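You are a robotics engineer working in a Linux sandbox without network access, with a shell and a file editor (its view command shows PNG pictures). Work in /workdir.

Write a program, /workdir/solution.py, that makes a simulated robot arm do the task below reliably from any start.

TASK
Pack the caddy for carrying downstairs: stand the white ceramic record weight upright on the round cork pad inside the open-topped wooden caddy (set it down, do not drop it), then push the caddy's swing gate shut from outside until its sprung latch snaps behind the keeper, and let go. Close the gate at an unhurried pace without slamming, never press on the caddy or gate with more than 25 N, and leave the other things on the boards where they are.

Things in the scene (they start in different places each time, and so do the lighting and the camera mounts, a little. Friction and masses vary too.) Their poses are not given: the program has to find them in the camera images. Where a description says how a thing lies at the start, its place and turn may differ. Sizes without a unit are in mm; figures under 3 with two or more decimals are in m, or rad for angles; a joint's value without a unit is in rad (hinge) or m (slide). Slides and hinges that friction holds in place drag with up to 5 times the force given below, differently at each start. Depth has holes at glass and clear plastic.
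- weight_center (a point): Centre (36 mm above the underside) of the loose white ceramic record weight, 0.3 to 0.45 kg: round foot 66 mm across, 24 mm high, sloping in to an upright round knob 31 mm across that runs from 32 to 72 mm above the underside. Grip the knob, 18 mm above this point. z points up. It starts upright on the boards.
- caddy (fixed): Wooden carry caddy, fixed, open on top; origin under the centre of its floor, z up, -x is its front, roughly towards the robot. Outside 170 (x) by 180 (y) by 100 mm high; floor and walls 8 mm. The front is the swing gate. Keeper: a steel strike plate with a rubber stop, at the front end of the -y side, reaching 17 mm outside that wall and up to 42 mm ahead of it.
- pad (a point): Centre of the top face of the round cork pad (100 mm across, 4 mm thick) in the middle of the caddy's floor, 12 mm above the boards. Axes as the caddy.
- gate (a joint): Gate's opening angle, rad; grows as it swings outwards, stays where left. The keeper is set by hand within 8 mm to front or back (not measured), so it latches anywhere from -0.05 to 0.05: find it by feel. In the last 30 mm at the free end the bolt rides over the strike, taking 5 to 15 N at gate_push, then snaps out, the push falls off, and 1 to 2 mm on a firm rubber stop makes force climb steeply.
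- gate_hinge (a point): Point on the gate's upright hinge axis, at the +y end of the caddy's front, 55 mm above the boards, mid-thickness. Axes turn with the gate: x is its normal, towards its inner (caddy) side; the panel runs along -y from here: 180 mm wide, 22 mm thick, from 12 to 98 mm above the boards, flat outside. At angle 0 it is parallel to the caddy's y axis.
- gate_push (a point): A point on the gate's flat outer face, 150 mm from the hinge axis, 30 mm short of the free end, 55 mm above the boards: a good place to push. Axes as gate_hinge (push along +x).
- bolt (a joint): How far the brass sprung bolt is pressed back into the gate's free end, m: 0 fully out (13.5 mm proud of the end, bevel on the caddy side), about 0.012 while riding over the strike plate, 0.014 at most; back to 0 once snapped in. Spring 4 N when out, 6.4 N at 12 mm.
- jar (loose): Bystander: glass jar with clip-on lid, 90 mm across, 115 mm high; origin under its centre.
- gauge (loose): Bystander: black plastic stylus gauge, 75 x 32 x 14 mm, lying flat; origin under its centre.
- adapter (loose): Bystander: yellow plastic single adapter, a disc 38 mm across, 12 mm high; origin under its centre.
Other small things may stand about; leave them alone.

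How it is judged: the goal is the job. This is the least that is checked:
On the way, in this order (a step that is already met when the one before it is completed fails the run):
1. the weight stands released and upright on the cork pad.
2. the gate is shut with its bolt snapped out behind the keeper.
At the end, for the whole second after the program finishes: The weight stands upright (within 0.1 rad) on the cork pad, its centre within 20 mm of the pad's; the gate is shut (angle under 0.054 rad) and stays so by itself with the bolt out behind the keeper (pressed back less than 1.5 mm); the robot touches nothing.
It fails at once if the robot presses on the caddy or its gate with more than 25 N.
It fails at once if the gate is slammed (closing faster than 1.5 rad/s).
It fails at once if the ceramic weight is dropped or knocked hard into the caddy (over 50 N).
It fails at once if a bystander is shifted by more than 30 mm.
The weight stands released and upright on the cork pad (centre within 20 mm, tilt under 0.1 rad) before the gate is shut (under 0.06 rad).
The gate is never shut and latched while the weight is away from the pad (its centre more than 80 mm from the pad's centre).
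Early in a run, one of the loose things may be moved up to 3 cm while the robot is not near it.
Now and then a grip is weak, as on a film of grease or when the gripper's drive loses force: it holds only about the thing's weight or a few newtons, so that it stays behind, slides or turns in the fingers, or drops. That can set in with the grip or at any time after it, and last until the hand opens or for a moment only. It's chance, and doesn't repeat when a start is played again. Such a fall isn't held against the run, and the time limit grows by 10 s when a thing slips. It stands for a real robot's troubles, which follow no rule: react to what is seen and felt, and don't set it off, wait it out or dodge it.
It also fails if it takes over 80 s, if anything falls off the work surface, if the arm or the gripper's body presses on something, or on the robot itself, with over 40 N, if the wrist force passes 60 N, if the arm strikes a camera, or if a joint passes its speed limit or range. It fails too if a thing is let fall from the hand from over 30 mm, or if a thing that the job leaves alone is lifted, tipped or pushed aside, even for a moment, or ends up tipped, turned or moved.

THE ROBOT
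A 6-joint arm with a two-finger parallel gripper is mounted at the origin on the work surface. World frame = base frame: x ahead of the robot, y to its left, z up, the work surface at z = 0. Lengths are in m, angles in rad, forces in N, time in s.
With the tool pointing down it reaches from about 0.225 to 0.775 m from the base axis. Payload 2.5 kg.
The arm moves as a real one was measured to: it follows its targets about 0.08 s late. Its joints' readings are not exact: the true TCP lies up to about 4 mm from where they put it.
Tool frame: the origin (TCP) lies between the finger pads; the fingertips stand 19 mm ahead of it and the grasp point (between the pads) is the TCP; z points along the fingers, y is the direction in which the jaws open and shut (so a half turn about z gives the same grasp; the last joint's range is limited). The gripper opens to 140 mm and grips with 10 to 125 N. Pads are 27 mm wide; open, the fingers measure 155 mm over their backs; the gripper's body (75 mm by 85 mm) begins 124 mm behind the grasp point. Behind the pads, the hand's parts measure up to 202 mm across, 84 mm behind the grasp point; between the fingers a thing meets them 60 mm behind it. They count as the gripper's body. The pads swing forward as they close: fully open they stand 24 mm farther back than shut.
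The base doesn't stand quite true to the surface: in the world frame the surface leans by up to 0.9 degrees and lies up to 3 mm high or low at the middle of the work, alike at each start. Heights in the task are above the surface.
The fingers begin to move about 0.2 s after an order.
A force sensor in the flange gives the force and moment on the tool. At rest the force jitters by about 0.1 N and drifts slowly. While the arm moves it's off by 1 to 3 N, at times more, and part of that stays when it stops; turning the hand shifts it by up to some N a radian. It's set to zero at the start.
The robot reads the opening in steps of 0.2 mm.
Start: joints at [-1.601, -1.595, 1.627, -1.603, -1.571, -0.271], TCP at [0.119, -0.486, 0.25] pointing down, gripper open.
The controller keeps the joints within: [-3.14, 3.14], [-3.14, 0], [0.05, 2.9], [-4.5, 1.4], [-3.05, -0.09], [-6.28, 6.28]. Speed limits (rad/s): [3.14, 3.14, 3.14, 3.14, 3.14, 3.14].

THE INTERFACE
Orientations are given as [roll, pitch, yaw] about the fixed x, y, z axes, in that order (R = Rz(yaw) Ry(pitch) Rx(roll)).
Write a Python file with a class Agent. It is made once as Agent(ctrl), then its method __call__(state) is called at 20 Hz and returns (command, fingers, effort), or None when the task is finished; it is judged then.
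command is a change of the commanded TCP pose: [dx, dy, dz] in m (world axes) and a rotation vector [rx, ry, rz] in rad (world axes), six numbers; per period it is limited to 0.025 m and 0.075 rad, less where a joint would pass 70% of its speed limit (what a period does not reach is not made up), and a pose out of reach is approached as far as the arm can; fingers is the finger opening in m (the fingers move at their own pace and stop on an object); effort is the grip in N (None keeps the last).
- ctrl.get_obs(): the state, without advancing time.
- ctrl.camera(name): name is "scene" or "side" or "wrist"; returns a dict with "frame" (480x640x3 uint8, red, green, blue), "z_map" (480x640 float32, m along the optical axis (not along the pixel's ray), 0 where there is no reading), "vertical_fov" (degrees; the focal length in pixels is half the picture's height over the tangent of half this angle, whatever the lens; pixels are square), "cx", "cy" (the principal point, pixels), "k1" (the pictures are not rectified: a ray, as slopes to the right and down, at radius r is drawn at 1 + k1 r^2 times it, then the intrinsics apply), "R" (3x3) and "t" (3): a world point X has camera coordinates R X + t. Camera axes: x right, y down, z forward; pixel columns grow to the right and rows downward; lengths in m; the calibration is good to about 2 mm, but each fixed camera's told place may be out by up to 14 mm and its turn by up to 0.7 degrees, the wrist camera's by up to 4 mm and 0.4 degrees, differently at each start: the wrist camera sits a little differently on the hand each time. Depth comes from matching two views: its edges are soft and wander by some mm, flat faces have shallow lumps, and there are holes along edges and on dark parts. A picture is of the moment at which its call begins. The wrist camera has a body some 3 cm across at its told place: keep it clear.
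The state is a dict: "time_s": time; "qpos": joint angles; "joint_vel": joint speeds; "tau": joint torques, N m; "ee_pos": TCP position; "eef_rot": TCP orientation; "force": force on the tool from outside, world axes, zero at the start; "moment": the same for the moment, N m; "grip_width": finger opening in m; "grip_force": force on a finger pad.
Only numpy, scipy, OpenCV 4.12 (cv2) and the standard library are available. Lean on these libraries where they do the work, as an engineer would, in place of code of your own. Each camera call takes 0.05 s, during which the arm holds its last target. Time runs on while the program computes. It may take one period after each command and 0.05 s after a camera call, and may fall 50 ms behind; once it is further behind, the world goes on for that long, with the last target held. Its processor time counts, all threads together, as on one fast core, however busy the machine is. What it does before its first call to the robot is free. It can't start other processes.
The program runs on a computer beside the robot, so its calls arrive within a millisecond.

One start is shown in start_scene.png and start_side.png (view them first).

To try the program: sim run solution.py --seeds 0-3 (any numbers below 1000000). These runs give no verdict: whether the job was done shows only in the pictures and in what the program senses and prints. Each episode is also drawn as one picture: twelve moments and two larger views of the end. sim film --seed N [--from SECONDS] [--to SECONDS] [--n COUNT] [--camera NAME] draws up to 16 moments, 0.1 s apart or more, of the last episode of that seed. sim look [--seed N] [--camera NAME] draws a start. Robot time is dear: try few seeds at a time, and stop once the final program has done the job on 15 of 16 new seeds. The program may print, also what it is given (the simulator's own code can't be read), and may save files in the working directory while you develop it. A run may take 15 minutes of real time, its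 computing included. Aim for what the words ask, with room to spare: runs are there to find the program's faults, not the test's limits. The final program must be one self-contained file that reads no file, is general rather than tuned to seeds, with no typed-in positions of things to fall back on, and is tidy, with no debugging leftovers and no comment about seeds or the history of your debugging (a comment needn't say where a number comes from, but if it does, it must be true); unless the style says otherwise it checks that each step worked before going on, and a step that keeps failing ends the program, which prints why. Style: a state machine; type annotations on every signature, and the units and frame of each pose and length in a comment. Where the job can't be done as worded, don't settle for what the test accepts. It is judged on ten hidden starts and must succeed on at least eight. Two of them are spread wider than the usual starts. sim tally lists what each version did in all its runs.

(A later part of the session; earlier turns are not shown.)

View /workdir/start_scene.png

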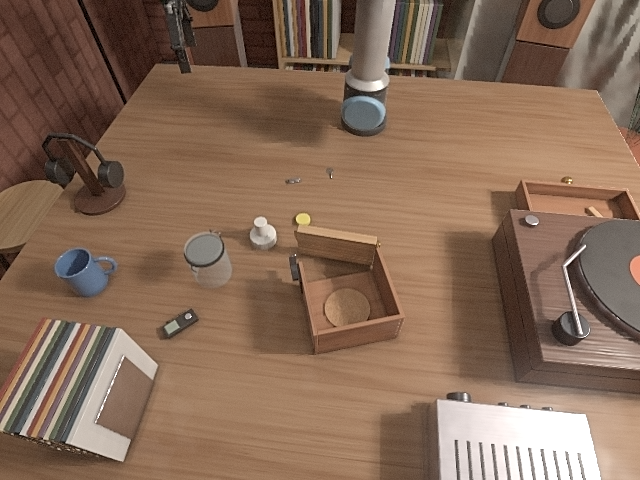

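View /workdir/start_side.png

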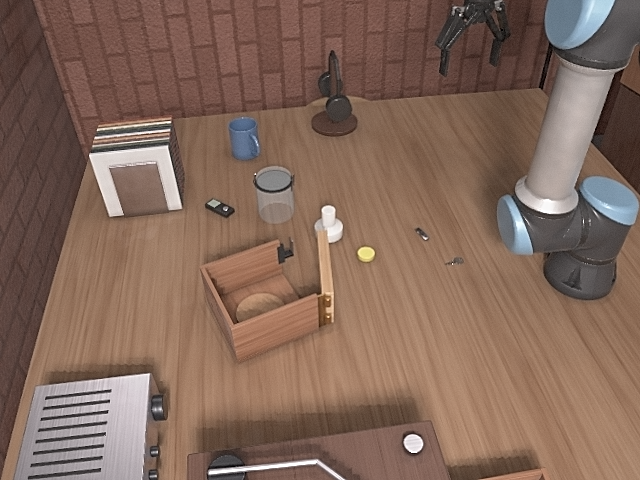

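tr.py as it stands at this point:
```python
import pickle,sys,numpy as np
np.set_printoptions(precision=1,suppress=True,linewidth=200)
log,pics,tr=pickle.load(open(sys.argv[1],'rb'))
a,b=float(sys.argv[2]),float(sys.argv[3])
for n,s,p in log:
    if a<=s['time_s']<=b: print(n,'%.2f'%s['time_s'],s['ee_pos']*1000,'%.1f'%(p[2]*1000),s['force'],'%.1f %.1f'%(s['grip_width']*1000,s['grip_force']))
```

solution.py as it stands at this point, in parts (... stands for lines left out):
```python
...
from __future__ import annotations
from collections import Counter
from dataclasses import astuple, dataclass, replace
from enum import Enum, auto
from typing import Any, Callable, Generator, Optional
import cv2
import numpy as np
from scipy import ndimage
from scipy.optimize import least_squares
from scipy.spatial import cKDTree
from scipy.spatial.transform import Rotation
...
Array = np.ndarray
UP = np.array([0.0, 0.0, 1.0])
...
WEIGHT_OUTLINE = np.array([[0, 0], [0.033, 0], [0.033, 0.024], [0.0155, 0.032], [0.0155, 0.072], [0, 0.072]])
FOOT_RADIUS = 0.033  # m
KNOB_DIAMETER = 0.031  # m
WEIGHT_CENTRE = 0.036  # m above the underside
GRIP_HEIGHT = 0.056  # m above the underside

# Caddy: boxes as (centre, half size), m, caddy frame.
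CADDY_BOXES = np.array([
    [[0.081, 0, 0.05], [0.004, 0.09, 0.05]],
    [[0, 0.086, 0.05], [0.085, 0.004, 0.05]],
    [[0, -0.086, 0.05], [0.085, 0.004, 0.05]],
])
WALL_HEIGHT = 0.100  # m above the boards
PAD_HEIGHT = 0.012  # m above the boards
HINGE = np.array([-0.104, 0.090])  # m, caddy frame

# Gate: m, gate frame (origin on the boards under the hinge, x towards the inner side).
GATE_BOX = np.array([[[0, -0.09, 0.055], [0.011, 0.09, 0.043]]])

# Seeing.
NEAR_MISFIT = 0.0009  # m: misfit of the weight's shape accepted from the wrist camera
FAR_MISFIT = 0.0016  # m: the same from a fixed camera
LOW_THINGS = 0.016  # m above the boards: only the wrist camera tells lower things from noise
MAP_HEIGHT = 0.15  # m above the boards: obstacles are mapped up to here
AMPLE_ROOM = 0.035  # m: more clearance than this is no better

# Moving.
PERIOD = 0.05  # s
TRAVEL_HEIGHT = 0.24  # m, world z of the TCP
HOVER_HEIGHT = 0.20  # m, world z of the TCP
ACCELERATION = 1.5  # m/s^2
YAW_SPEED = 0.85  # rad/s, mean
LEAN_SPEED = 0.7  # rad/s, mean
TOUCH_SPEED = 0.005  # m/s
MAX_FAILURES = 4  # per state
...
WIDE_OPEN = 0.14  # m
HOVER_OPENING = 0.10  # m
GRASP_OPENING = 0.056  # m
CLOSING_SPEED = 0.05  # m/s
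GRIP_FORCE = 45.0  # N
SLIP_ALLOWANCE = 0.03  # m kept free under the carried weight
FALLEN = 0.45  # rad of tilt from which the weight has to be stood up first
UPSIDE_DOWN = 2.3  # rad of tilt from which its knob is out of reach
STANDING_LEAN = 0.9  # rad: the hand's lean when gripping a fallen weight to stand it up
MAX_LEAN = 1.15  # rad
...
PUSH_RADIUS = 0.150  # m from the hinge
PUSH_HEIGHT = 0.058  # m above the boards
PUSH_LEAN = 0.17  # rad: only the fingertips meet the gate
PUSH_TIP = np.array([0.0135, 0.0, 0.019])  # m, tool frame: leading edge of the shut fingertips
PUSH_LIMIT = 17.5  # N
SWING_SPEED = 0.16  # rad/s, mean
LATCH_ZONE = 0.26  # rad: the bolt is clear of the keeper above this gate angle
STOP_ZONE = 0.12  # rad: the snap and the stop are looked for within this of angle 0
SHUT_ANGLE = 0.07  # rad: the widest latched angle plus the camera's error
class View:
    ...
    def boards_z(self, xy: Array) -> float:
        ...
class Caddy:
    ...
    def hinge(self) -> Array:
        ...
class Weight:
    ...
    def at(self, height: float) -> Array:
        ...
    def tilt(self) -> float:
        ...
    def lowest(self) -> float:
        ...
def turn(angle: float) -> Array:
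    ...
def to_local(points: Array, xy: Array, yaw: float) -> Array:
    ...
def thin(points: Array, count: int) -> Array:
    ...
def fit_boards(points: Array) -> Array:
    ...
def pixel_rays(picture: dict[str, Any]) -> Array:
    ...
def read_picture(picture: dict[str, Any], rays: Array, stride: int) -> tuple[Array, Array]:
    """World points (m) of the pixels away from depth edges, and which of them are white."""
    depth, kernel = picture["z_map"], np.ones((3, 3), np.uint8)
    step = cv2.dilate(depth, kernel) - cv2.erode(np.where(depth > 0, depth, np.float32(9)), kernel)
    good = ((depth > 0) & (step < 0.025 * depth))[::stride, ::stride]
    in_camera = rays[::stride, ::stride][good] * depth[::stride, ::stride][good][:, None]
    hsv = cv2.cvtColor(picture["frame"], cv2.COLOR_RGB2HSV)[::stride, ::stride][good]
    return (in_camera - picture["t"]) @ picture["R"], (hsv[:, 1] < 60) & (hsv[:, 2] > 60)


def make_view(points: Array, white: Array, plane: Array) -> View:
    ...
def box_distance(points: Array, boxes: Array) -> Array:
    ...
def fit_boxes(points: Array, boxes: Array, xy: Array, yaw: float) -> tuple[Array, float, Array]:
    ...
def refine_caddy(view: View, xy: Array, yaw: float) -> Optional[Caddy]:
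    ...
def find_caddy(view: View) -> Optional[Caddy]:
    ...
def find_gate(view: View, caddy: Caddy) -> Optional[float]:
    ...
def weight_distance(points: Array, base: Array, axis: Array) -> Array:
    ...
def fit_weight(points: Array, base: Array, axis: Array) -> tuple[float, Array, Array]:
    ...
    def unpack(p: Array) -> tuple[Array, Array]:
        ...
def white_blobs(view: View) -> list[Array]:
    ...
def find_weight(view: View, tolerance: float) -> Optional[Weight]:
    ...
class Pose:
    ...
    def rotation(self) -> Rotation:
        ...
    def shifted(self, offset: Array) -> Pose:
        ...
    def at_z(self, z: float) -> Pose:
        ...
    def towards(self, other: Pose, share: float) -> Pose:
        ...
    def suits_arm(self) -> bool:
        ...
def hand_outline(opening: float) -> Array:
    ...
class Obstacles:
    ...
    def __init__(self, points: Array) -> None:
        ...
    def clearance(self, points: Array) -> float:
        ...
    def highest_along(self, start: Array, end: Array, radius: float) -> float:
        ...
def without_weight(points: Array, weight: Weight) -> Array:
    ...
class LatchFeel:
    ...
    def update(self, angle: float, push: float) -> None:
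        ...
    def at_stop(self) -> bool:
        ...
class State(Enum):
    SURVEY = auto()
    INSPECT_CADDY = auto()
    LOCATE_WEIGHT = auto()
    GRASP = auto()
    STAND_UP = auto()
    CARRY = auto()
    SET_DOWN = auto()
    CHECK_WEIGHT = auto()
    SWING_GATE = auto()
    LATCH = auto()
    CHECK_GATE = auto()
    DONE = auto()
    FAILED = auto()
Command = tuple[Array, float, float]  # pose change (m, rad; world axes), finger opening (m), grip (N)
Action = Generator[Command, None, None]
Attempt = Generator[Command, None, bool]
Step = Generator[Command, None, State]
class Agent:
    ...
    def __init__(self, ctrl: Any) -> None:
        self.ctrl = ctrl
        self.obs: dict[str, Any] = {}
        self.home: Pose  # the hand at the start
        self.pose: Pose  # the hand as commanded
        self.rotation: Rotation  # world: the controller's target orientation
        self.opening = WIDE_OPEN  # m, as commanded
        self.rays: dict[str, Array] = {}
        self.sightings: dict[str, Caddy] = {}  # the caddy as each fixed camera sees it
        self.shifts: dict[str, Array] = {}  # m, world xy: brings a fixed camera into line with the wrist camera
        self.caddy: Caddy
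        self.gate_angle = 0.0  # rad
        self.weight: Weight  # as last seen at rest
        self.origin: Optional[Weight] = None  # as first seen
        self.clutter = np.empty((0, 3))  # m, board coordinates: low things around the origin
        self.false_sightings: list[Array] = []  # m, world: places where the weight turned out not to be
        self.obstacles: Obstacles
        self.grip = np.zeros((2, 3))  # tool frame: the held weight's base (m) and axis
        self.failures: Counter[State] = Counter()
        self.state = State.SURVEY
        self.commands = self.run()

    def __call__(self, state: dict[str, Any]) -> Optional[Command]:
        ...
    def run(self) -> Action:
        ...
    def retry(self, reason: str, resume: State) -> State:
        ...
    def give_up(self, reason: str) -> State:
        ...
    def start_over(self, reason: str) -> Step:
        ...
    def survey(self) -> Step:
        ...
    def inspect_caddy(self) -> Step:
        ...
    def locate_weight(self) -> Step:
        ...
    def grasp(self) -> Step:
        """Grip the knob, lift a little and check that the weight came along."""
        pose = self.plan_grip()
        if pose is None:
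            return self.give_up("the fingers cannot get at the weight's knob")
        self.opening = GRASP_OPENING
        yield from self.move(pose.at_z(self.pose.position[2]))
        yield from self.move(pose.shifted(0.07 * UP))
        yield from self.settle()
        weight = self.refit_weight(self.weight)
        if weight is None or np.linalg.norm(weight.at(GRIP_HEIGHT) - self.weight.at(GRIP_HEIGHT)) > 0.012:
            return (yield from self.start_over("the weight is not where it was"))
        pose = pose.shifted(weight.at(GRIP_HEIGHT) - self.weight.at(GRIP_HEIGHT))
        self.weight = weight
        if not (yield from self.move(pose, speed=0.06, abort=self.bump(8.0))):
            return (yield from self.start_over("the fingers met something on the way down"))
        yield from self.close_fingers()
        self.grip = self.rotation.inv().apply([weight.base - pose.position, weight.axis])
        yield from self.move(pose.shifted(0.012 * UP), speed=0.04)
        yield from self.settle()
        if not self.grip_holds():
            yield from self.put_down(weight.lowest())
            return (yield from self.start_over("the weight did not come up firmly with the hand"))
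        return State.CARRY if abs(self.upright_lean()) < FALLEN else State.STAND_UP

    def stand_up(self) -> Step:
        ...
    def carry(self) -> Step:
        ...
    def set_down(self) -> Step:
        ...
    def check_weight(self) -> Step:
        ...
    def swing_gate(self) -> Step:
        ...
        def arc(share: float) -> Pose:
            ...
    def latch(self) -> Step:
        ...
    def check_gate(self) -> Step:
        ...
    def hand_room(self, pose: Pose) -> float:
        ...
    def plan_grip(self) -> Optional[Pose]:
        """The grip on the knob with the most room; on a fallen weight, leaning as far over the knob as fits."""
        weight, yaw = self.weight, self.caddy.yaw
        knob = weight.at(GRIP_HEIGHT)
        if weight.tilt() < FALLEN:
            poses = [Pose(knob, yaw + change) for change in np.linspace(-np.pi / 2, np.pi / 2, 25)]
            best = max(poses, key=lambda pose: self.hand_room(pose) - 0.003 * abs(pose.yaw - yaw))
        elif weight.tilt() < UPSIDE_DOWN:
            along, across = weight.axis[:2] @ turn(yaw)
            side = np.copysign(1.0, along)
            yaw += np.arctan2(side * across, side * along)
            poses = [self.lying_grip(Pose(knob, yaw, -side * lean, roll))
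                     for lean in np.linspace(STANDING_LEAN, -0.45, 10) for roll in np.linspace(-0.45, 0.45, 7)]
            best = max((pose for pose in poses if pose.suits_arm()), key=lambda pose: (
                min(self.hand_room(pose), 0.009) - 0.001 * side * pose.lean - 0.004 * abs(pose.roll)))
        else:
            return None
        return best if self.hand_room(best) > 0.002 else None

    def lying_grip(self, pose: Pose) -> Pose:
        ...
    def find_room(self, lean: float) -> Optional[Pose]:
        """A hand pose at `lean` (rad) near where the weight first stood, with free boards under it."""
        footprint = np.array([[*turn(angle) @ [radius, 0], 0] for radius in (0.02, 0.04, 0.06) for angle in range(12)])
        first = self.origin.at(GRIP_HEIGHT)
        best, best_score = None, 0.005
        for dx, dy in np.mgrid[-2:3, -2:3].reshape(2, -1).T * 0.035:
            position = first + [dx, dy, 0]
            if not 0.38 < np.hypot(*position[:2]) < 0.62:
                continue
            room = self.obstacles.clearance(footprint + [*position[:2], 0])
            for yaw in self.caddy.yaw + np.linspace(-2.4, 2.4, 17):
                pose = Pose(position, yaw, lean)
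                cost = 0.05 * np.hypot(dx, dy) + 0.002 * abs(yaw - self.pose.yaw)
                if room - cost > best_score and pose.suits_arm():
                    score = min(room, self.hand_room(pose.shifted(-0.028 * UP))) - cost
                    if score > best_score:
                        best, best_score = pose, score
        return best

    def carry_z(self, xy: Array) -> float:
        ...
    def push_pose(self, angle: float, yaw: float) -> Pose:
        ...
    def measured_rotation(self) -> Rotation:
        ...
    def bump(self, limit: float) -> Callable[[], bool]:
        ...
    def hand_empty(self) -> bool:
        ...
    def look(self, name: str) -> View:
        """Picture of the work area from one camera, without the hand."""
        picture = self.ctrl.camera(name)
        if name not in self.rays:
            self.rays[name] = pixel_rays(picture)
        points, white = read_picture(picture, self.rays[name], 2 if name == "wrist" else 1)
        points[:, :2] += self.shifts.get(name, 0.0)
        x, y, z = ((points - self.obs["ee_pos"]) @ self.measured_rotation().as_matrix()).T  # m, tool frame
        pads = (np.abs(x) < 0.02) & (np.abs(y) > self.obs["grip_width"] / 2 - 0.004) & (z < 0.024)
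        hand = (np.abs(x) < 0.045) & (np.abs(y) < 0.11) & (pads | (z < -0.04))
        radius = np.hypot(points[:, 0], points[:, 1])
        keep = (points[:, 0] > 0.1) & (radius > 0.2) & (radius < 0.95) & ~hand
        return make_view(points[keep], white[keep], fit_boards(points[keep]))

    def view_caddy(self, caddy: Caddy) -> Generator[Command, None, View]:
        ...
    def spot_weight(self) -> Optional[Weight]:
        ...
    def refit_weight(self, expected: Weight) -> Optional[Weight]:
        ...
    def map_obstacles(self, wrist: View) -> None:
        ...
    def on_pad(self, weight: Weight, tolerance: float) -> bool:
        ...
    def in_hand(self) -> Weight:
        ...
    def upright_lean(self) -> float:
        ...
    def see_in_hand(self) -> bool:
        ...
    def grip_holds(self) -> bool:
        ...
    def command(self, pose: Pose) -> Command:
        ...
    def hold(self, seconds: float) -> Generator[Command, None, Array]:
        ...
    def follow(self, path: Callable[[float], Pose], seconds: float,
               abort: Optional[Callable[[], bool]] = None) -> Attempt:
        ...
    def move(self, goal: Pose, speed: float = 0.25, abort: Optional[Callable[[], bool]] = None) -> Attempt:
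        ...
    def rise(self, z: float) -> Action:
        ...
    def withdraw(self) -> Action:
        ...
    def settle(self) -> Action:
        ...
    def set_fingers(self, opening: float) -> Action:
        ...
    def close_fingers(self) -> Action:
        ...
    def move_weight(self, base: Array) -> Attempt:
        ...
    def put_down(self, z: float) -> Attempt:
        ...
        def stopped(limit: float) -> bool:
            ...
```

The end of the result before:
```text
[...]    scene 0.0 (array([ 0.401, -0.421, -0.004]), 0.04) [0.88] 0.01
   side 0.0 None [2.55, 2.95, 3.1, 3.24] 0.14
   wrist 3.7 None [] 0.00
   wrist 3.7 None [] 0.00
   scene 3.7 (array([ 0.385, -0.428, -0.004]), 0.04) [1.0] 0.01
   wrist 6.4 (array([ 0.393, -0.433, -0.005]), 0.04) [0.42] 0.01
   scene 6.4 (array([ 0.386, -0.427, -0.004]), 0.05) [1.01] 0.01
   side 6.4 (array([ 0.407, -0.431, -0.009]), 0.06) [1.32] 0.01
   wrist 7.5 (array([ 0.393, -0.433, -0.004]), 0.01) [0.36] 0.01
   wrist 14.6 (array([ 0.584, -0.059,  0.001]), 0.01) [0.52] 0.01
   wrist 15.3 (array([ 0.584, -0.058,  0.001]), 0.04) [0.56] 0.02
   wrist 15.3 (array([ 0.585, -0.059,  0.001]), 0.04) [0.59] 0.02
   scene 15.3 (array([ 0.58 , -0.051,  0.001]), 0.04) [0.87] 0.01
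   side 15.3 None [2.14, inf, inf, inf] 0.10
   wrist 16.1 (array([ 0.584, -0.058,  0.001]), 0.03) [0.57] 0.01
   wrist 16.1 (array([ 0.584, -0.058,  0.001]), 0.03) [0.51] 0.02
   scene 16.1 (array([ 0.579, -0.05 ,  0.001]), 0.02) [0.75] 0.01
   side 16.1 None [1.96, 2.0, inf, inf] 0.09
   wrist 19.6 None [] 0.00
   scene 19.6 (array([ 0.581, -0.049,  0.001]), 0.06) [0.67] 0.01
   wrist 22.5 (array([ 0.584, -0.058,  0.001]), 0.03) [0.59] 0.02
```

```bash
cd /workdir; rm data/run_*; (cat solution.py dev.py drop.py; echo DROP_AT=0.14) > try.py; sim run try.py --seeds 3-4; (cat solution.py dev.py drop.py; echo DROP_AT=0.25) > try.py; sim run try.py --seeds 7
```

```text
seed 3: ran (16.71 s, 0.66 s of it while the program computed)
  peaks (forces smoothed over 0.04 s; joint_speed as a share of its limit): {'wrist_N': 7.44, 'joint_speed': 0.3}
  printed:
    0.0 SURVEY | 0.5 INSPECT_CADDY | 3.7 LOCATE_WEIGHT | [grip [ 0.351 -0.268 -0.004] tilt 0.03 dyaw 0.00 lean 0.00 roll 0.00 room 0.035] 5.8 GRASP | [hand True [ 0.3 -1.  56.1] 0.00 44N] 9.8 CARRY | [hand True [ 0.4 -0.9 56.2] 0.00 44N] CARRY at 14.0 s: the weight slipped out of the hand; going on with LOCATE_WEIGHT.
    14.0 LOCATE_WEIGHT | LOCATE_WEIGHT at 15.1 s: the weight has fallen over; going on with GRASP.
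    [grip [0.565 0.068 0.039] tilt 1.91 None Giving up in GRASP: the fingers cannot get at the weight's knob.
    15.1 FAILED | gate 0.000 tail [] tag 6752_0681
seed 4: ran (70.46 s, 0.71 s of it while the program computed)
  peaks (forces smoothed over 0.04 s; joint_speed as a share of its limit): {'wrist_N': 9.96, 'joint_speed': 0.48}
  printed:
    0.0 SURVEY | 0.5 INSPECT_CADDY | 3.8 LOCATE_WEIGHT | [grip [ 0.528 -0.138 -0.005] tilt 0.02 dyaw 0.00 lean 0.00 roll 0.00 room 0.035] 5.1 GRASP | [hand True [ 0.2 -0.6 56. ] -0.00 44N] 9.1 CARRY | [hand True [ 0.  -0.8 56. ] 0.01 44N] CARRY at 12.3 s: the weight slipped out of the hand; going on with LOCATE_WEIGHT.
    12.3 LOCATE_WEIGHT | LOCATE_WEIGHT at 13.1 s: the weight has fallen over; going on with GRASP.
    [grip [0.607 0.042 0.043] tilt 1.84 dyaw 0.77 lean -0.15 roll -0.15 room 0.004] 13.1 GRASP | [hand True [-54.6   0.7   1.8] 1.68 44N] [room Pose(position=array([ 0.527, -0.138,  0.051]), yaw=np.float64(-1.6054019766321073), lean=np.float64(-0.9), roll=0.0) ] 18.1 STAND_UP | [hand True [-54.6   1.    1.5] 1.68 44N] 26.6 LOCATE_WEIGHT | LOCATE_WEIGHT at 27.3 s: the weight has fallen over; going on with GRASP.
    [grip [ 0.534 -0.091  0.033] tilt 1.92 dyaw -1.24 lean -0.90 roll -0.00 room 0.035] 27.3 GRASP | [hand True [-41.2   0.   35. ] 1.02 43N] [room Pose(position=array([ 0.527, -0.138,  0.051]), yaw=np.float64(0.7945980233678924), lean=1.0187805240948764, roll=0.0) ] 32.6 STAND_UP | [hand True [-41.5  -0.1  34.8] 1.02 43N] 42.2 LOCATE_WEIGHT | [grip [ 0.53  -0.138 -0.005] tilt 0.03 dyaw 0.00 lean 0.00 roll 0.00 room 0.035] 42.6 GRASP | [hand True [-0.9 -0.8 56.1] 0.00 44N] 47.9 CARRY | [hand True [-0.8 -0.5 56.1] 0.00 44N] 50.7 SET_DOWN | [hand True [-0.7 -0.8 56.1] 0.00 44N] [hand True [-0.7 -0.6 56.2] 0.00 44N] 53.5 CHECK_WEIGHT | [off [ 0.6 -1.2] 0.03] 55.1 SWING_GATE | 60.9 LATCH | 67.5 CHECK_GATE | Done: the weight stands on the pad and the gate is latched.
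    69.1 DONE | gate -0.011 tail [8.1, 8.0, 8.4, 2.4, 2.1, 2.3, 2.2, 0.2, -0.1, 1.4, 4.4] tag 6988_0456
seed 3 drawn, picture: /workdir/pics/film_20_3.png
seed 4 drawn, picture: /workdir/pics/film_20_4.png
2 run
seed 7: ran (36.53 s, 1.12 s of it while the program computed)
  peaks (forces smoothed over 0.04 s; joint_speed as a share of its limit): {'wrist_N': 7.06, 'joint_speed': 0.4}
  printed:
    0.0 SURVEY | 0.5 INSPECT_CADDY | 3.7 LOCATE_WEIGHT | [grip [ 0.392 -0.435 -0.004] tilt 0.03 dyaw 0.00 lean 0.00 roll 0.00 room 0.035] 6.4 GRASP | [hand True [ 1.2 -1.6 56.4] 0.01 44N] 10.4 CARRY | [hand True [ 1.4 -1.2 56.4] 0.00 44N] CARRY at 14.6 s: the weight slipped out of the hand; going on with LOCATE_WEIGHT.
    14.6 LOCATE_WEIGHT | [grip [ 0.584 -0.058  0.001] tilt 0.03 dyaw -1.44 lean 0.00 roll 0.00 room 0.014] 15.3 GRASP | [hand False [ 0.5 -0.5 56. ] -0.01 44N] [hand False [ 0.5 -0.5 56. ] -0.01 44N] GRASP at 24.3 s: the weight did not come up firmly with the hand; going on with LOCATE_WEIGHT.
    24.3 LOCATE_WEIGHT | LOCATE_WEIGHT at 24.8 s: the wrist camera does not find the weight; going on with LOCATE_WEIGHT.
    LOCATE_WEIGHT at 28.6 s: no weight in sight; going on with LOCATE_WEIGHT.
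    LOCATE_WEIGHT at 31.4 s: the wrist camera does not find the weight; going on with LOCATE_WEIGHT.
    Giving up in LOCATE_WEIGHT: no weight in sight.
    35.2 FAILED | gate 0.000 tail [] tag 6856_0428
seed 7 drawn, picture: /workdir/pics/film_21_7.png
1 run
```

```bash
cd /workdir; python3 - <<'E'
from solution import *
import pickle
rows=[]
log,pics,tr=pickle.load(open(f'data/run_6856_0428.pkl','rb'))
print([(n,round(s['time_s'],1)) for n,c,s,st in pics])
W=[c for n,c,s,st in pics if n=='wrist' and s['time_s']>15.5]
log,pics,tr=pickle.load(open(f'data/run_6752_0681.pkl','rb'))
W=W[:2]+[W[4],W[-2],[c for n,c,s,st in pics if n=='wrist'][-1]]
for c in W:
    hsv=cv2.cvtColor(c['frame'],cv2.COLOR_RGB2HSV);im=c['frame'][...,::-1].copy();im2=im.copy();im2[(hsv[...,1]<60)&(hsv[...,2]>60)]=(0,0,255);im2[(hsv[...,1]<60)&(hsv[...,2]>90)]=(0,255,255)
    rows.append(np.vstack([im[60:400,130:490],im2[60:400,130:490]]))
cv2.imwrite('m.png',np.hstack(rows))
E
```

View /workdir/m.png

```text
[('wrist', 11.3), ('wrist', 14.6), ('wrist', 15.3), ('scene', 15.3), ('side', 15.3), ('wrist', 17.9), ('wrist', 20.7), ('wrist', 21.0), ('wrist', 24.3), ('scene', 24.3), ('wrist', 24.8), ('wrist', 24.8), ('scene', 24.8), ('side', 24.8), ('wrist', 28.6), ('scene', 28.6), ('wrist', 31.4), ('wrist', 31.4), ('scene', 31.4), ('side', 31.4)]
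```

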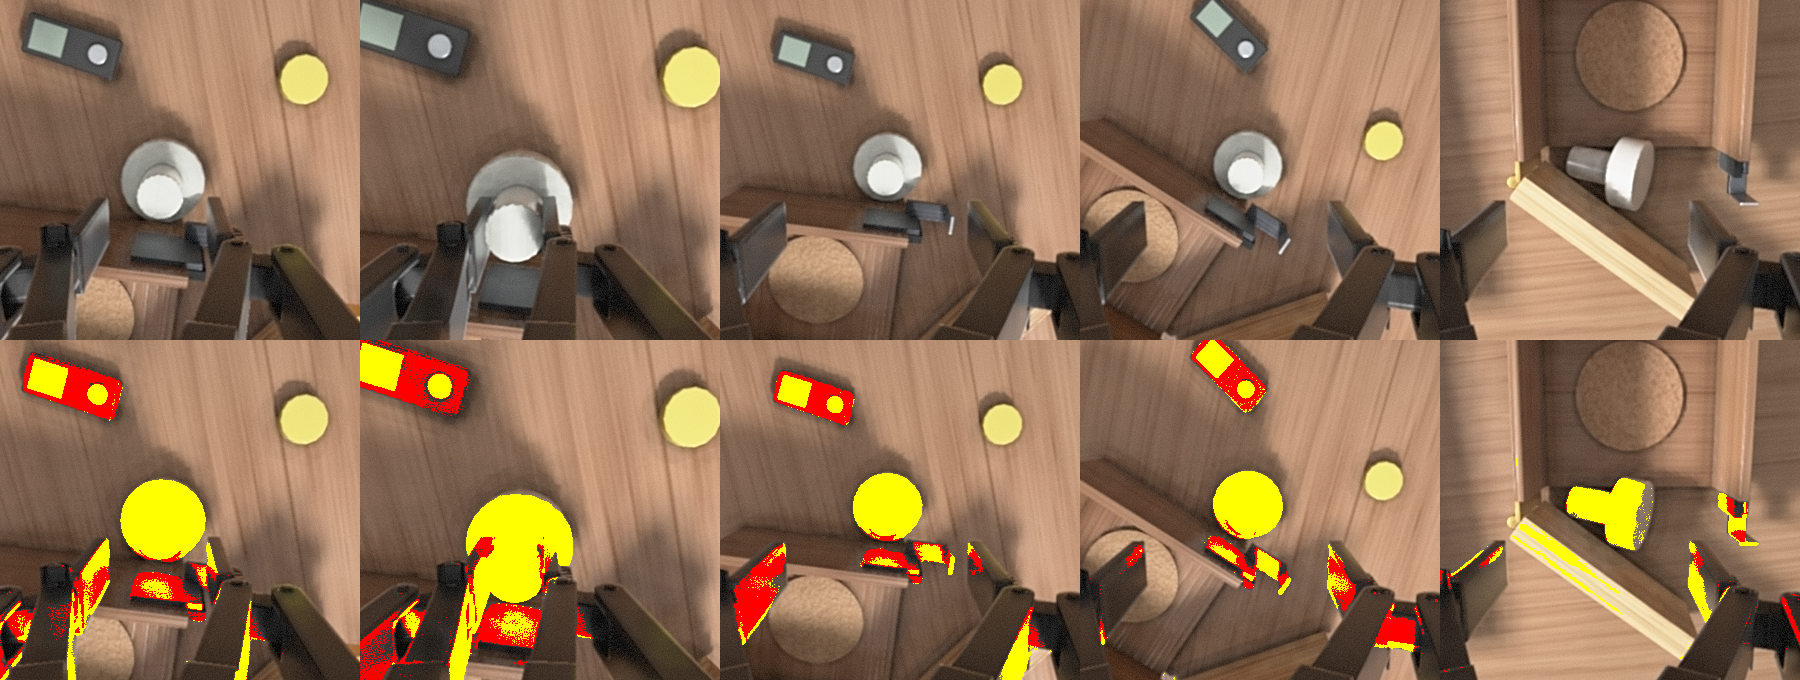

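```bash
cd /workdir; cat > t4.py <<'E'
from solution import *
import solution,pickle,sys
log,pics,tr=pickle.load(open(sys.argv[1],'rb'))
cur={}
class C:
    def camera(_,n): return cur[n]
a=Agent(C())
def load(i):
    cur[pics[i][0]]=pics[i][1]; a.obs=pics[i][2]
load(0);load(1); a.sightings={n:find_caddy(a.look(n)) for n in('scene','side')}
load(2); r=a.sightings['scene']; a.caddy=refine_caddy(a.look('wrist'),r.xy,r.yaw); a.shifts={n:a.caddy.xy-s.xy for n,s in a.sightings.items()}
for i in(-3,-2,-1): load(i)
v=a.look('wrist'); a.weight=find_weight(v,NEAR_MISFIT); sh=a.shifts
for shifts in (sh,{}):
  for op in (0.056,0.044):
    for gh in (0.056,0.048):
        a.shifts=shifts; a.origin=a.weight; solution.GRASP_OPENING=op; solution.GRIP_HEIGHT=gh; a.map_obstacles(v)
        hr=a.hand_room; L=[]
        a.hand_room=lambda p:(L.append((hr(p),p.lean,p.roll)),L[-1][0])[1]
        a.plan_grip(); a.hand_room=hr; print(len(shifts),op,gh,np.round(max(L),4))
E
python3 t4.py data/run_6752_0681.pkl
```

```text
2 0.056 0.056 [ 0.0026 -0.3    -0.45  ]
2 0.056 0.048 [0.0032 0.3    0.45  ]
2 0.044 0.056 [ 0.0026 -0.3    -0.45  ]
2 0.044 0.048 [ 0.0022 -0.6    -0.    ]
0 0.056 0.056 [ 0.0039 -0.3    -0.45  ]
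0 0.056 0.048 [0.005 0.45  0.45 ]
0 0.044 0.056 [0.0041 0.15   0.45  ]
0 0.044 0.048 [0.0036 0.15   0.45  ]
```

```bash
cd /workdir; python3 - <<'E'
s=open('solution.py').read()
def R(a,b):
    global s
    assert s.count(a)==1,(s.count(a),a)
    s=s.replace(a,b)
R("(hsv[:, 2] > 60)","(hsv[:, 2] > 75)")
R("WALL_HEIGHT = 0.100","KEEPER_BOX = np.array([[[-0.08, -0.095, 0.05], [0.05, 0.012, 0.05]]])\nWALL_HEIGHT = 0.100")
R("        self.caddy: Caddy\n","        self.caddy: Optional[Caddy] = None\n")
R('''        return make_view(points[keep], white[keep], fit_boards(points[keep]))
''','''        view = make_view(points[keep], white[keep], fit_boards(points[keep]))
        if self.caddy is not None:  # the steel keeper and glare on the walls are not the weight
            local = to_local(view.points[view.white], self.caddy.xy, self.caddy.yaw)
            view.white[view.white.copy()] = box_distance(local, np.vstack([CADDY_BOXES, KEEPER_BOX])) > 0.004
        return view
''')
R("return best if self.hand_room(best) > 0.002 else None","return best if self.hand_room(best) > LEAST_ROOM else None")
R("AMPLE_ROOM = 0.035","LEAST_ROOM = 0.0035  # m: less clearance than this is no use\nAMPLE_ROOM = 0.035")
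R("best, best_score = None, 0.005","best, best_score = None, LEAST_ROOM")
R('''        if not (yield from self.move(pose, speed=0.06, abort=self.bump(8.0))):
''','''        speed = 0.06 if self.hand_room(pose) > 0.008 else 0.015  # m/s
        if not (yield from self.move(pose, speed=speed, abort=self.bump(8.0))):
''')
open('solution.py','w').write(s)
E
rm data/run_*; cat solution.py dev.py > try.py; sim run try.py --seeds 100-107 | grep -v drawn
```

```text
seed 100: ran (43.58 s, 0.48 s of it while the program computed)
  peaks (forces smoothed over 0.04 s; joint_speed as a share of its limit): {'wrist_N': 10.94, 'joint_speed': 0.38}
  printed:
    0.0 SURVEY | 0.5 INSPECT_CADDY | 3.6 LOCATE_WEIGHT | [grip [ 0.476 -0.304 -0.004] tilt 0.01 dyaw 0.00 lean 0.00 roll 0.00 room 0.035] 5.4 GRASP | [hand True [-0.2 -0.1 56.2] -0.00 44N] 9.6 CARRY | [hand True [-0.3 -0.5 61.5] -0.00 49N] [hand True [-0.3 -0.3 61.5] -0.00 49N] CARRY at 15.3 s: the weight slipped while being lifted; going on with LOCATE_WEIGHT.
    15.3 LOCATE_WEIGHT | [grip [ 0.475 -0.303 -0.004] tilt 0.01 dyaw 0.00 lean 0.00 roll 0.00 room 0.035] 15.7 GRASP | [hand True [ 0.2 -1.  56.1] 0.00 44N] 19.6 CARRY | [hand True [ 0.4 -0.5 56.1] -0.00 44N] 22.9 SET_DOWN | [hand True [ 0.3 -0.7 56.1] 0.00 44N] [hand True [ 0.3 -0.8 56.2] 0.00 44N] 25.7 CHECK_WEIGHT | [off [-0.6 -0.4] 0.03] 27.3 SWING_GATE | 32.5 LATCH | 40.5 CHECK_GATE | Done: the weight stands on the pad and the gate is latched.
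    42.2 DONE | gate -0.052 tail [9.7, 9.5, 9.5, 2.2, 2.3, 2.2, 0.1, 0.6, 1.0, 2.8, 6.1] tag 6891_0293
seed 101: ran (32.59 s, 0.49 s of it while the program computed)
  peaks (forces smoothed over 0.04 s; joint_speed as a share of its limit): {'wrist_N': 10.75, 'joint_speed': 0.33}
  printed:
    0.0 SURVEY | 0.5 INSPECT_CADDY | 3.7 LOCATE_WEIGHT | [grip [ 0.43  -0.137 -0.001] tilt 0.02 dyaw 0.00 lean 0.00 roll 0.00 room 0.035] 5.2 GRASP | [hand True [ 0.9 -0.2 56.3] -0.00 44N] 9.3 CARRY | [hand True [ 1.2 -0.3 56.3] -0.01 44N] 12.5 SET_DOWN | [hand True [ 1.  -0.9 56.4] -0.00 44N] [hand True [ 0.9 -0.6 56.3] -0.00 44N] 15.3 CHECK_WEIGHT | [off [-0.5 -1.3] 0.03] 16.9 SWING_GATE | 22.9 LATCH | 29.5 CHECK_GATE | Done: the weight stands on the pad and the gate is latched.
    31.2 DONE | gate 0.017 tail [7.7, 8.3, 1.3, 2.3, 1.8, 2.0, 0.5, 0.5, 0.3, 3.2, 6.2] tag 6638_0968
seed 102: ran (32.66 s, 0.41 s of it while the program computed)
  peaks (forces smoothed over 0.04 s; joint_speed as a share of its limit): {'wrist_N': 9.78, 'joint_speed': 0.48}
  printed:
    0.0 SURVEY | 0.5 INSPECT_CADDY | 3.7 LOCATE_WEIGHT | [grip [ 0.43  -0.227 -0.007] tilt 0.03 dyaw 0.00 lean 0.00 roll 0.00 room 0.035] 5.3 GRASP | [hand True [ 0.2 -0.5 56.1] 0.00 44N] 9.2 CARRY | [hand True [ 0.4 -1.  56.2] 0.00 44N] 12.5 SET_DOWN | [hand True [ 0.4 -1.1 56.2] 0.00 44N] [hand True [ 0.4 -1.  56.2] 0.00 44N] 15.4 CHECK_WEIGHT | [off [ 0.1 -1.3] 0.04] 17.0 SWING_GATE | 23.0 LATCH | 29.6 CHECK_GATE | Done: the weight stands on the pad and the gate is latched.
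    31.3 DONE | gate -0.018 tail [8.2, 8.3, 8.4, 2.1, 2.4, 2.4, 2.6, 1.1, 1.0, 2.2, 5.4] tag 6899_0067
seed 103: ran (33.87 s, 0.42 s of it while the program computed)
  peaks (forces smoothed over 0.04 s; joint_speed as a share of its limit): {'wrist_N': 10.35, 'joint_speed': 0.38}
  printed:
    0.0 SURVEY | 0.5 INSPECT_CADDY | 3.6 LOCATE_WEIGHT | [grip [ 0.477 -0.342 -0.005] tilt 0.03 dyaw 0.00 lean 0.00 roll 0.00 room 0.035] 5.6 GRASP | [hand True [ 0.4  0.9 56.2] -0.00 44N] 9.6 CARRY | [hand True [ 0.6  0.8 56.1] -0.00 44N] 13.5 SET_DOWN | [hand True [ 0.5  1.6 56.1] -0.00 44N] [hand True [ 0.6  0.9 56.2] -0.00 44N] 16.1 CHECK_WEIGHT | [off [ 0.6 -1.6] 0.03] 17.7 SWING_GATE | 23.0 LATCH | 30.9 CHECK_GATE | Done: the weight stands on the pad and the gate is latched.
    32.5 DONE | gate -0.036 tail [8.3, 8.8, 9.0, 2.7, 2.6, 2.7, 0.6, 0.8, 0.8, 2.3, 5.3] tag 7016_0447
seed 104: ran (33.85 s, 0.4 s of it while the program computed)
  peaks (forces smoothed over 0.04 s; joint_speed as a share of its limit): {'wrist_N': 10.14, 'joint_speed': 0.43}
  printed:
    0.0 SURVEY | 0.5 INSPECT_CADDY | 3.9 LOCATE_WEIGHT | [grip [ 0.548 -0.384 -0.003] tilt 0.01 dyaw 0.00 lean 0.00 roll 0.00 room 0.035] 6.3 GRASP | [hand True [ 0.7 -1.3 56.5] -0.01 44N] 10.4 CARRY | [hand True [ 0.8 -1.5 56.4] -0.01 44N] 14.5 SET_DOWN | [hand True [ 0.7 -1.5 56.5] -0.01 44N] [hand True [ 0.5 -1.1 56.5] -0.00 44N] 17.6 CHECK_WEIGHT | [off [ 0.5 -1.8] 0.04] 19.1 SWING_GATE | 24.3 LATCH | 30.9 CHECK_GATE | Done: the weight stands on the pad and the gate is latched.
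    32.5 DONE | gate 0.003 tail [8.5, 8.8, 8.9, 2.6, 2.7, 2.4, 2.5, 0.9, 1.0, 1.9, 5.6] tag 7002_0880
seed 105: ran (32.37 s, 0.33 s of it while the program computed)
  peaks (forces smoothed over 0.04 s; joint_speed as a share of its limit): {'wrist_N': 10.35, 'joint_speed': 0.43}
  printed:
    0.0 SURVEY | 0.5 INSPECT_CADDY | 4.0 LOCATE_WEIGHT | [grip [ 0.501 -0.232 -0.003] tilt 0.02 dyaw 0.00 lean 0.00 roll 0.00 room 0.035] 6.1 GRASP | [hand True [-0.2  2.8 56. ] 0.01 44N] 10.1 CARRY | [hand True [-0.3  2.5 55.9] 0.00 44N] 13.9 SET_DOWN | [hand True [-0.3  2.7 56.1] 0.00 44N] [hand True [-0.3  2.6 56. ] 0.00 44N] 16.6 CHECK_WEIGHT | [off [-0.3 -1.9] 0.03] 18.2 SWING_GATE | 23.3 LATCH | 29.4 CHECK_GATE | Done: the weight stands on the pad and the gate is latched.
    31.0 DONE | gate 0.005 tail [8.0, 8.2, 8.6, 2.1, 2.6, 2.4, 2.1, 0.5, 0.7, 1.4, 4.6] tag 6796_1671
seed 106: ran (32.74 s, 0.39 s of it while the program computed)
  peaks (forces smoothed over 0.04 s; joint_speed as a share of its limit): {'wrist_N': 11.26, 'joint_speed': 0.38}
  printed:
    0.0 SURVEY | 0.5 INSPECT_CADDY | 3.6 LOCATE_WEIGHT | [grip [ 0.563 -0.348 -0.002] tilt 0.03 dyaw 0.00 lean 0.00 roll 0.00 room 0.035] 5.5 GRASP | [hand True [-0.6 -0.6 56.4] -0.00 44N] 9.5 CARRY | [hand True [-0.6 -0.5 56.3] -0.00 44N] 13.2 SET_DOWN | [hand True [-0.9 -0.7 56.2] -0.00 44N] [hand True [-0.7 -0.8 56.3] -0.00 44N] 16.0 CHECK_WEIGHT | [off [ 1.  -0.7] 0.03] 17.6 SWING_GATE | 22.0 LATCH | 29.7 CHECK_GATE | Done: the weight stands on the pad and the gate is latched.
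    31.4 DONE | gate -0.047 tail [8.4, 8.5, 0.9, 2.1, 2.1, 1.8, -0.0, -0.0, 0.4, 2.5, 5.5] tag 6669_0541
seed 107: ran (31.19 s, 0.39 s of it while the program computed)
  peaks (forces smoothed over 0.04 s; joint_speed as a share of its limit): {'wrist_N': 11.96, 'joint_speed': 0.35}
  printed:
    0.0 SURVEY | 0.5 INSPECT_CADDY | 3.4 LOCATE_WEIGHT | [grip [ 0.405 -0.356 -0.007] tilt 0.01 dyaw 0.00 lean 0.00 roll 0.00 room 0.035] 5.4 GRASP | [hand True [ 0.5 -0.  56. ] -0.00 44N] 9.6 CARRY | [hand True [ 0.4 -0.2 55.9] -0.00 44N] 13.5 SET_DOWN | [hand True [ 0.6 -0.1 56. ] -0.00 44N] [hand True [ 0.6  0.4 59.6] -0.00 49N] 16.2 CHECK_WEIGHT | [off [-0.3 -1. ] 0.03] 17.7 SWING_GATE | 21.8 LATCH | 28.2 CHECK_GATE | Done: the weight stands on the pad and the gate is latched.
    29.8 DONE | gate -0.002 tail [8.3, 8.4, 2.7, 2.2, 2.3, 2.0, 1.8, 0.5, 0.3, 1.9, 5.9] tag 5946_0517
8 run
```

```bash
cd /workdir; python3 tr.py data/run_6891_0293.pkl 9.5 13.8 | awk 'NR<32||NR%3==0'; echo; python3 tr.py data/run_5946_0517.pkl 13.4 16.2 | awk 'NR%2==0'
```

```text
GRASP 9.51 [ 475.6 -303.2   63.5] 63.9 [ 2.4  3.  -4.2] 28.8 44.1
CARRY 9.56 [ 475.5 -303.1   63.5] 65.5 [ 3.5  5.5 -3.2] 28.8 44.1
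CARRY 9.66 [ 475.4 -303.1   63.6] 69.9 [ 2.1  2.7 -5. ] 28.3 49.3
CARRY 9.71 [ 475.4 -303.    64.8] 76.8 [ 2.6  2.4 -5.7] 28.3 49.3
CARRY 9.76 [ 475.3 -302.9   68. ] 85.7 [ 1.9  3.1 -6.4] 28.3 49.3
CARRY 9.81 [ 475.2 -302.9   73.8] 96.1 [ 2.6  3.3 -5.4] 28.3 49.3
CARRY 9.86 [ 475.3 -303.    81.8] 107.6 [ 2.4  2.7 -5.9] 28.3 49.3
CARRY 9.91 [ 475.4 -303.    91.5] 119.8 [ 2.   3.7 -4.8] 28.3 49.3
CARRY 9.96 [ 475.5 -303.1  102.6] 132.2 [ 1.   4.  -3.7] 28.3 49.3
CARRY 10.01 [ 475.5 -303.2  114.5] 144.4 [ 2.7  2.5 -4. ] 28.3 49.3
CARRY 10.06 [ 475.6 -303.2  126.8] 156.0 [ 1.8  3.  -4.3] 28.3 49.3
CARRY 10.11 [ 475.7 -303.3  139.1] 166.4 [ 1.9  1.4 -3.3] 28.3 49.3
CARRY 10.16 [ 475.7 -303.3  150.8] 175.3 [ 2.2  2.3 -4.6] 28.3 49.3
CARRY 10.21 [ 475.8 -303.4  161.7] 182.1 [ 1.6  3.7 -3.7] 28.3 49.3
CARRY 10.26 [ 475.8 -303.4  171.2] 186.6 [ 2.3  2.5 -3.2] 28.3 49.3
CARRY 10.31 [ 475.8 -303.4  178.8] 188.2 [ 1.4  3.5 -2.8] 28.3 49.3
CARRY 10.36 [ 475.8 -303.5  184.2] 188.2 [ 2.   3.4 -1.7] 28.3 49.3
CARRY 10.41 [ 475.8 -303.5  187. ] 188.2 [ 2.4  3.2 -1.9] 28.3 49.3
CARRY 10.46 [ 475.8 -303.4  187.9] 188.2 [ 2.2  2.8 -3. ] 28.3 49.3
CARRY 10.51 [ 475.6 -303.3  187.9] 186.7 [ 2.5  2.6 -3.4] 28.3 49.3
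CARRY 10.61 [ 475.6 -303.2  187.7] 182.6 [ 2.5  3.2 -2.5] 28.3 49.3
CARRY 10.66 [ 475.7 -303.3  186.6] 176.3 [ 2.5  2.9 -2.2] 28.3 49.3
CARRY 10.71 [ 475.8 -303.4  183.6] 168.2 [ 2.5  3.  -2.1] 28.3 49.3
CARRY 10.76 [ 475.8 -303.5  178.3] 158.8 [ 1.4  3.2 -1.5] 28.3 49.3
CARRY 10.81 [ 475.8 -303.4  171. ] 148.5 [ 2.1  3.1 -1.7] 28.3 49.3
CARRY 10.86 [ 475.8 -303.4  162.1] 137.8 [ 2.5  3.5 -3.1] 28.3 49.3
CARRY 10.91 [ 475.7 -303.4  152.2] 127.1 [ 1.8  3.2 -2.2] 28.3 49.3
CARRY 10.96 [ 475.7 -303.3  141.7] 116.8 [ 1.7  3.4 -2.3] 28.3 49.3
CARRY 11.01 [ 475.6 -303.3  131. ] 107.4 [ 2.4  3.1 -3. ] 28.3 49.3
CARRY 11.06 [ 475.6 -303.2  120.6] 99.3 [ 2.   2.6 -3.8] 28.3 49.3
CARRY 11.11 [ 475.5 -303.2  110.9] 93.0 [ 2.   4.1 -3.4] 28.3 49.3
CARRY 11.21 [ 475.4 -303.    95.3] 87.4 [ 2.5  3.8 -5.1] 28.3 49.3
CARRY 11.36 [ 475.3 -303.    87. ] 87.4 [ 2.7  3.5 -4.1] 28.3 49.3
CARRY 11.51 [ 475.5 -303.2   87. ] 87.0 [ 3.1  3.  -3.5] 28.3 49.3
CARRY 11.71 [ 475.6 -303.2   85.8] 81.8 [ 2.6  3.4 -3.5] 28.3 49.3
CARRY 11.86 [ 475.6 -303.2   79.8] 73.5 [ 2.4  2.9 -3.2] 28.3 49.3
CARRY 12.01 [ 475.5 -303.2   71.5] 65.9 [ 2.   3.5 -3.8] 28.3 49.3
CARRY 12.16 [ 475.5 -303.1   64.6] 62.5 [ 2.3  2.5 -3.3] 28.3 49.3
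CARRY 12.31 [ 475.5 -303.1   62.1] 62.5 [ 2.2  2.9 -3.3] 28.3 49.3
CARRY 12.46 [ 475.5 -303.2   62.2] 62.3 [ 2.5  2.9 -3.1] 28.3 49.3
CARRY 12.61 [ 475.5 -303.2   61.8] 61.5 [ 2.6  3.2 -3.4] 28.3 49.3
CARRY 12.76 [ 475.5 -303.2   61. ] 60.8 [ 2.4  3.2 -3.5] 28.3 49.3
CARRY 12.91 [ 475.5 -303.2   60.3] 60.0 [ 2.2  3.2 -3.7] 28.3 49.3
CARRY 13.06 [ 475.5 -303.2   59.5] 59.3 [ 2.2  3.4 -3.2] 28.3 49.3
CARRY 13.21 [ 475.5 -303.2   58.8] 58.5 [ 1.8  3.  -3.4] 28.3 49.3
CARRY 13.36 [ 475.5 -303.2   58. ] 57.8 [ 2.2  2.9 -3.4] 28.3 49.3
CARRY 13.51 [ 475.7 -303.3   57.7] 57.5 [0.5 3.5 4.5] 28.3 50.0
CARRY 13.66 [ 475.7 -303.3   57.7] 57.5 [0.1 4.1 4.1] 28.3 50.0

SET_DOWN 13.49 [593.6  51.6  99.9] 96.3 [ 0.7  4.7 -5.2] 29.0 44.1
SET_DOWN 13.59 [593.6  51.6  95.8] 96.3 [ 1.3  4.3 -4.1] 29.0 44.1
SET_DOWN 13.69 [593.9  51.6  95.8] 96.3 [ 1.5  3.8 -3.4] 29.0 44.1
SET_DOWN 13.84 [593.9  51.6  95.9] 96.3 [ 1.7  4.1 -3.5] 28.5 49.2
SET_DOWN 13.94 [593.9  51.6  95.9] 96.3 [ 2.   4.2 -3.5] 28.5 49.2
SET_DOWN 14.04 [593.9  51.6  95.9] 95.8 [ 1.9  3.8 -3.6] 28.5 49.2
SET_DOWN 14.19 [594.   51.6  95.5] 92.5 [ 2.1  4.3 -2.8] 28.5 49.2
SET_DOWN 14.29 [594.   51.6  92.8] 87.3 [ 0.8  4.4 -3.2] 28.5 49.2
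SET_DOWN 14.39 [594.   51.6  88. ] 81.7 [ 1.5  4.1 -4. ] 28.5 49.2
SET_DOWN 14.49 [593.9  51.6  82.4] 77.2 [ 1.9  4.1 -4.2] 28.5 49.2
SET_DOWN 14.59 [593.9  51.6  77.7] 75.4 [ 1.8  5.  -3.8] 28.5 49.2
SET_DOWN 14.69 [593.8  51.6  75.2] 75.4 [ 1.9  4.7 -4.5] 28.5 49.2
SET_DOWN 14.79 [593.9  51.6  74.9] 75.4 [ 1.9  4.8 -3.8] 28.5 49.2
SET_DOWN 14.89 [593.9  51.6  75. ] 75.1 [ 2.   4.8 -3.9] 28.5 49.2
SET_DOWN 14.99 [593.9  51.6  74.8] 74.6 [ 2.   5.  -3.9] 28.5 49.2
SET_DOWN 15.09 [593.9  51.6  74.3] 74.1 [ 1.8  4.7 -3.9] 28.5 49.2
SET_DOWN 15.19 [593.9  51.6  73.8] 73.6 [ 2.3  4.7 -3.8] 28.5 49.2
SET_DOWN 15.29 [593.9  51.6  73.3] 73.1 [ 2.3  4.5 -4.2] 28.5 49.2
SET_DOWN 15.39 [593.9  51.6  72.8] 72.6 [ 1.7  4.5 -4.2] 28.5 49.2
SET_DOWN 15.49 [593.9  51.6  72.3] 72.1 [ 1.9  4.6 -4.1] 28.5 49.2
SET_DOWN 15.59 [593.9  51.6  71.8] 71.6 [ 2.1  4.5 -4.1] 28.5 49.2
SET_DOWN 15.69 [593.9  51.6  71.3] 71.1 [ 1.7  4.4 -4.4] 28.5 49.2
SET_DOWN 15.79 [593.9  51.6  70.8] 70.6 [ 1.9  4.7 -3.9] 28.5 49.2
SET_DOWN 15.89 [594.   51.6  70.6] 70.6 [0.2 4.8 1.7] 28.5 49.7
SET_DOWN 15.99 [594.1  51.6  70.6] 70.6 [0.2 4.5 1.2] 28.5 49.7
SET_DOWN 16.09 [594.1  51.6  70.5] 70.6 [1.8 4.8 0.7] 38.4 0.0
CHECK_WEIGHT 16.19 [594.2  51.6  70.6] 72.4 [2.  4.8 0.4] 55.9 0.0
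```

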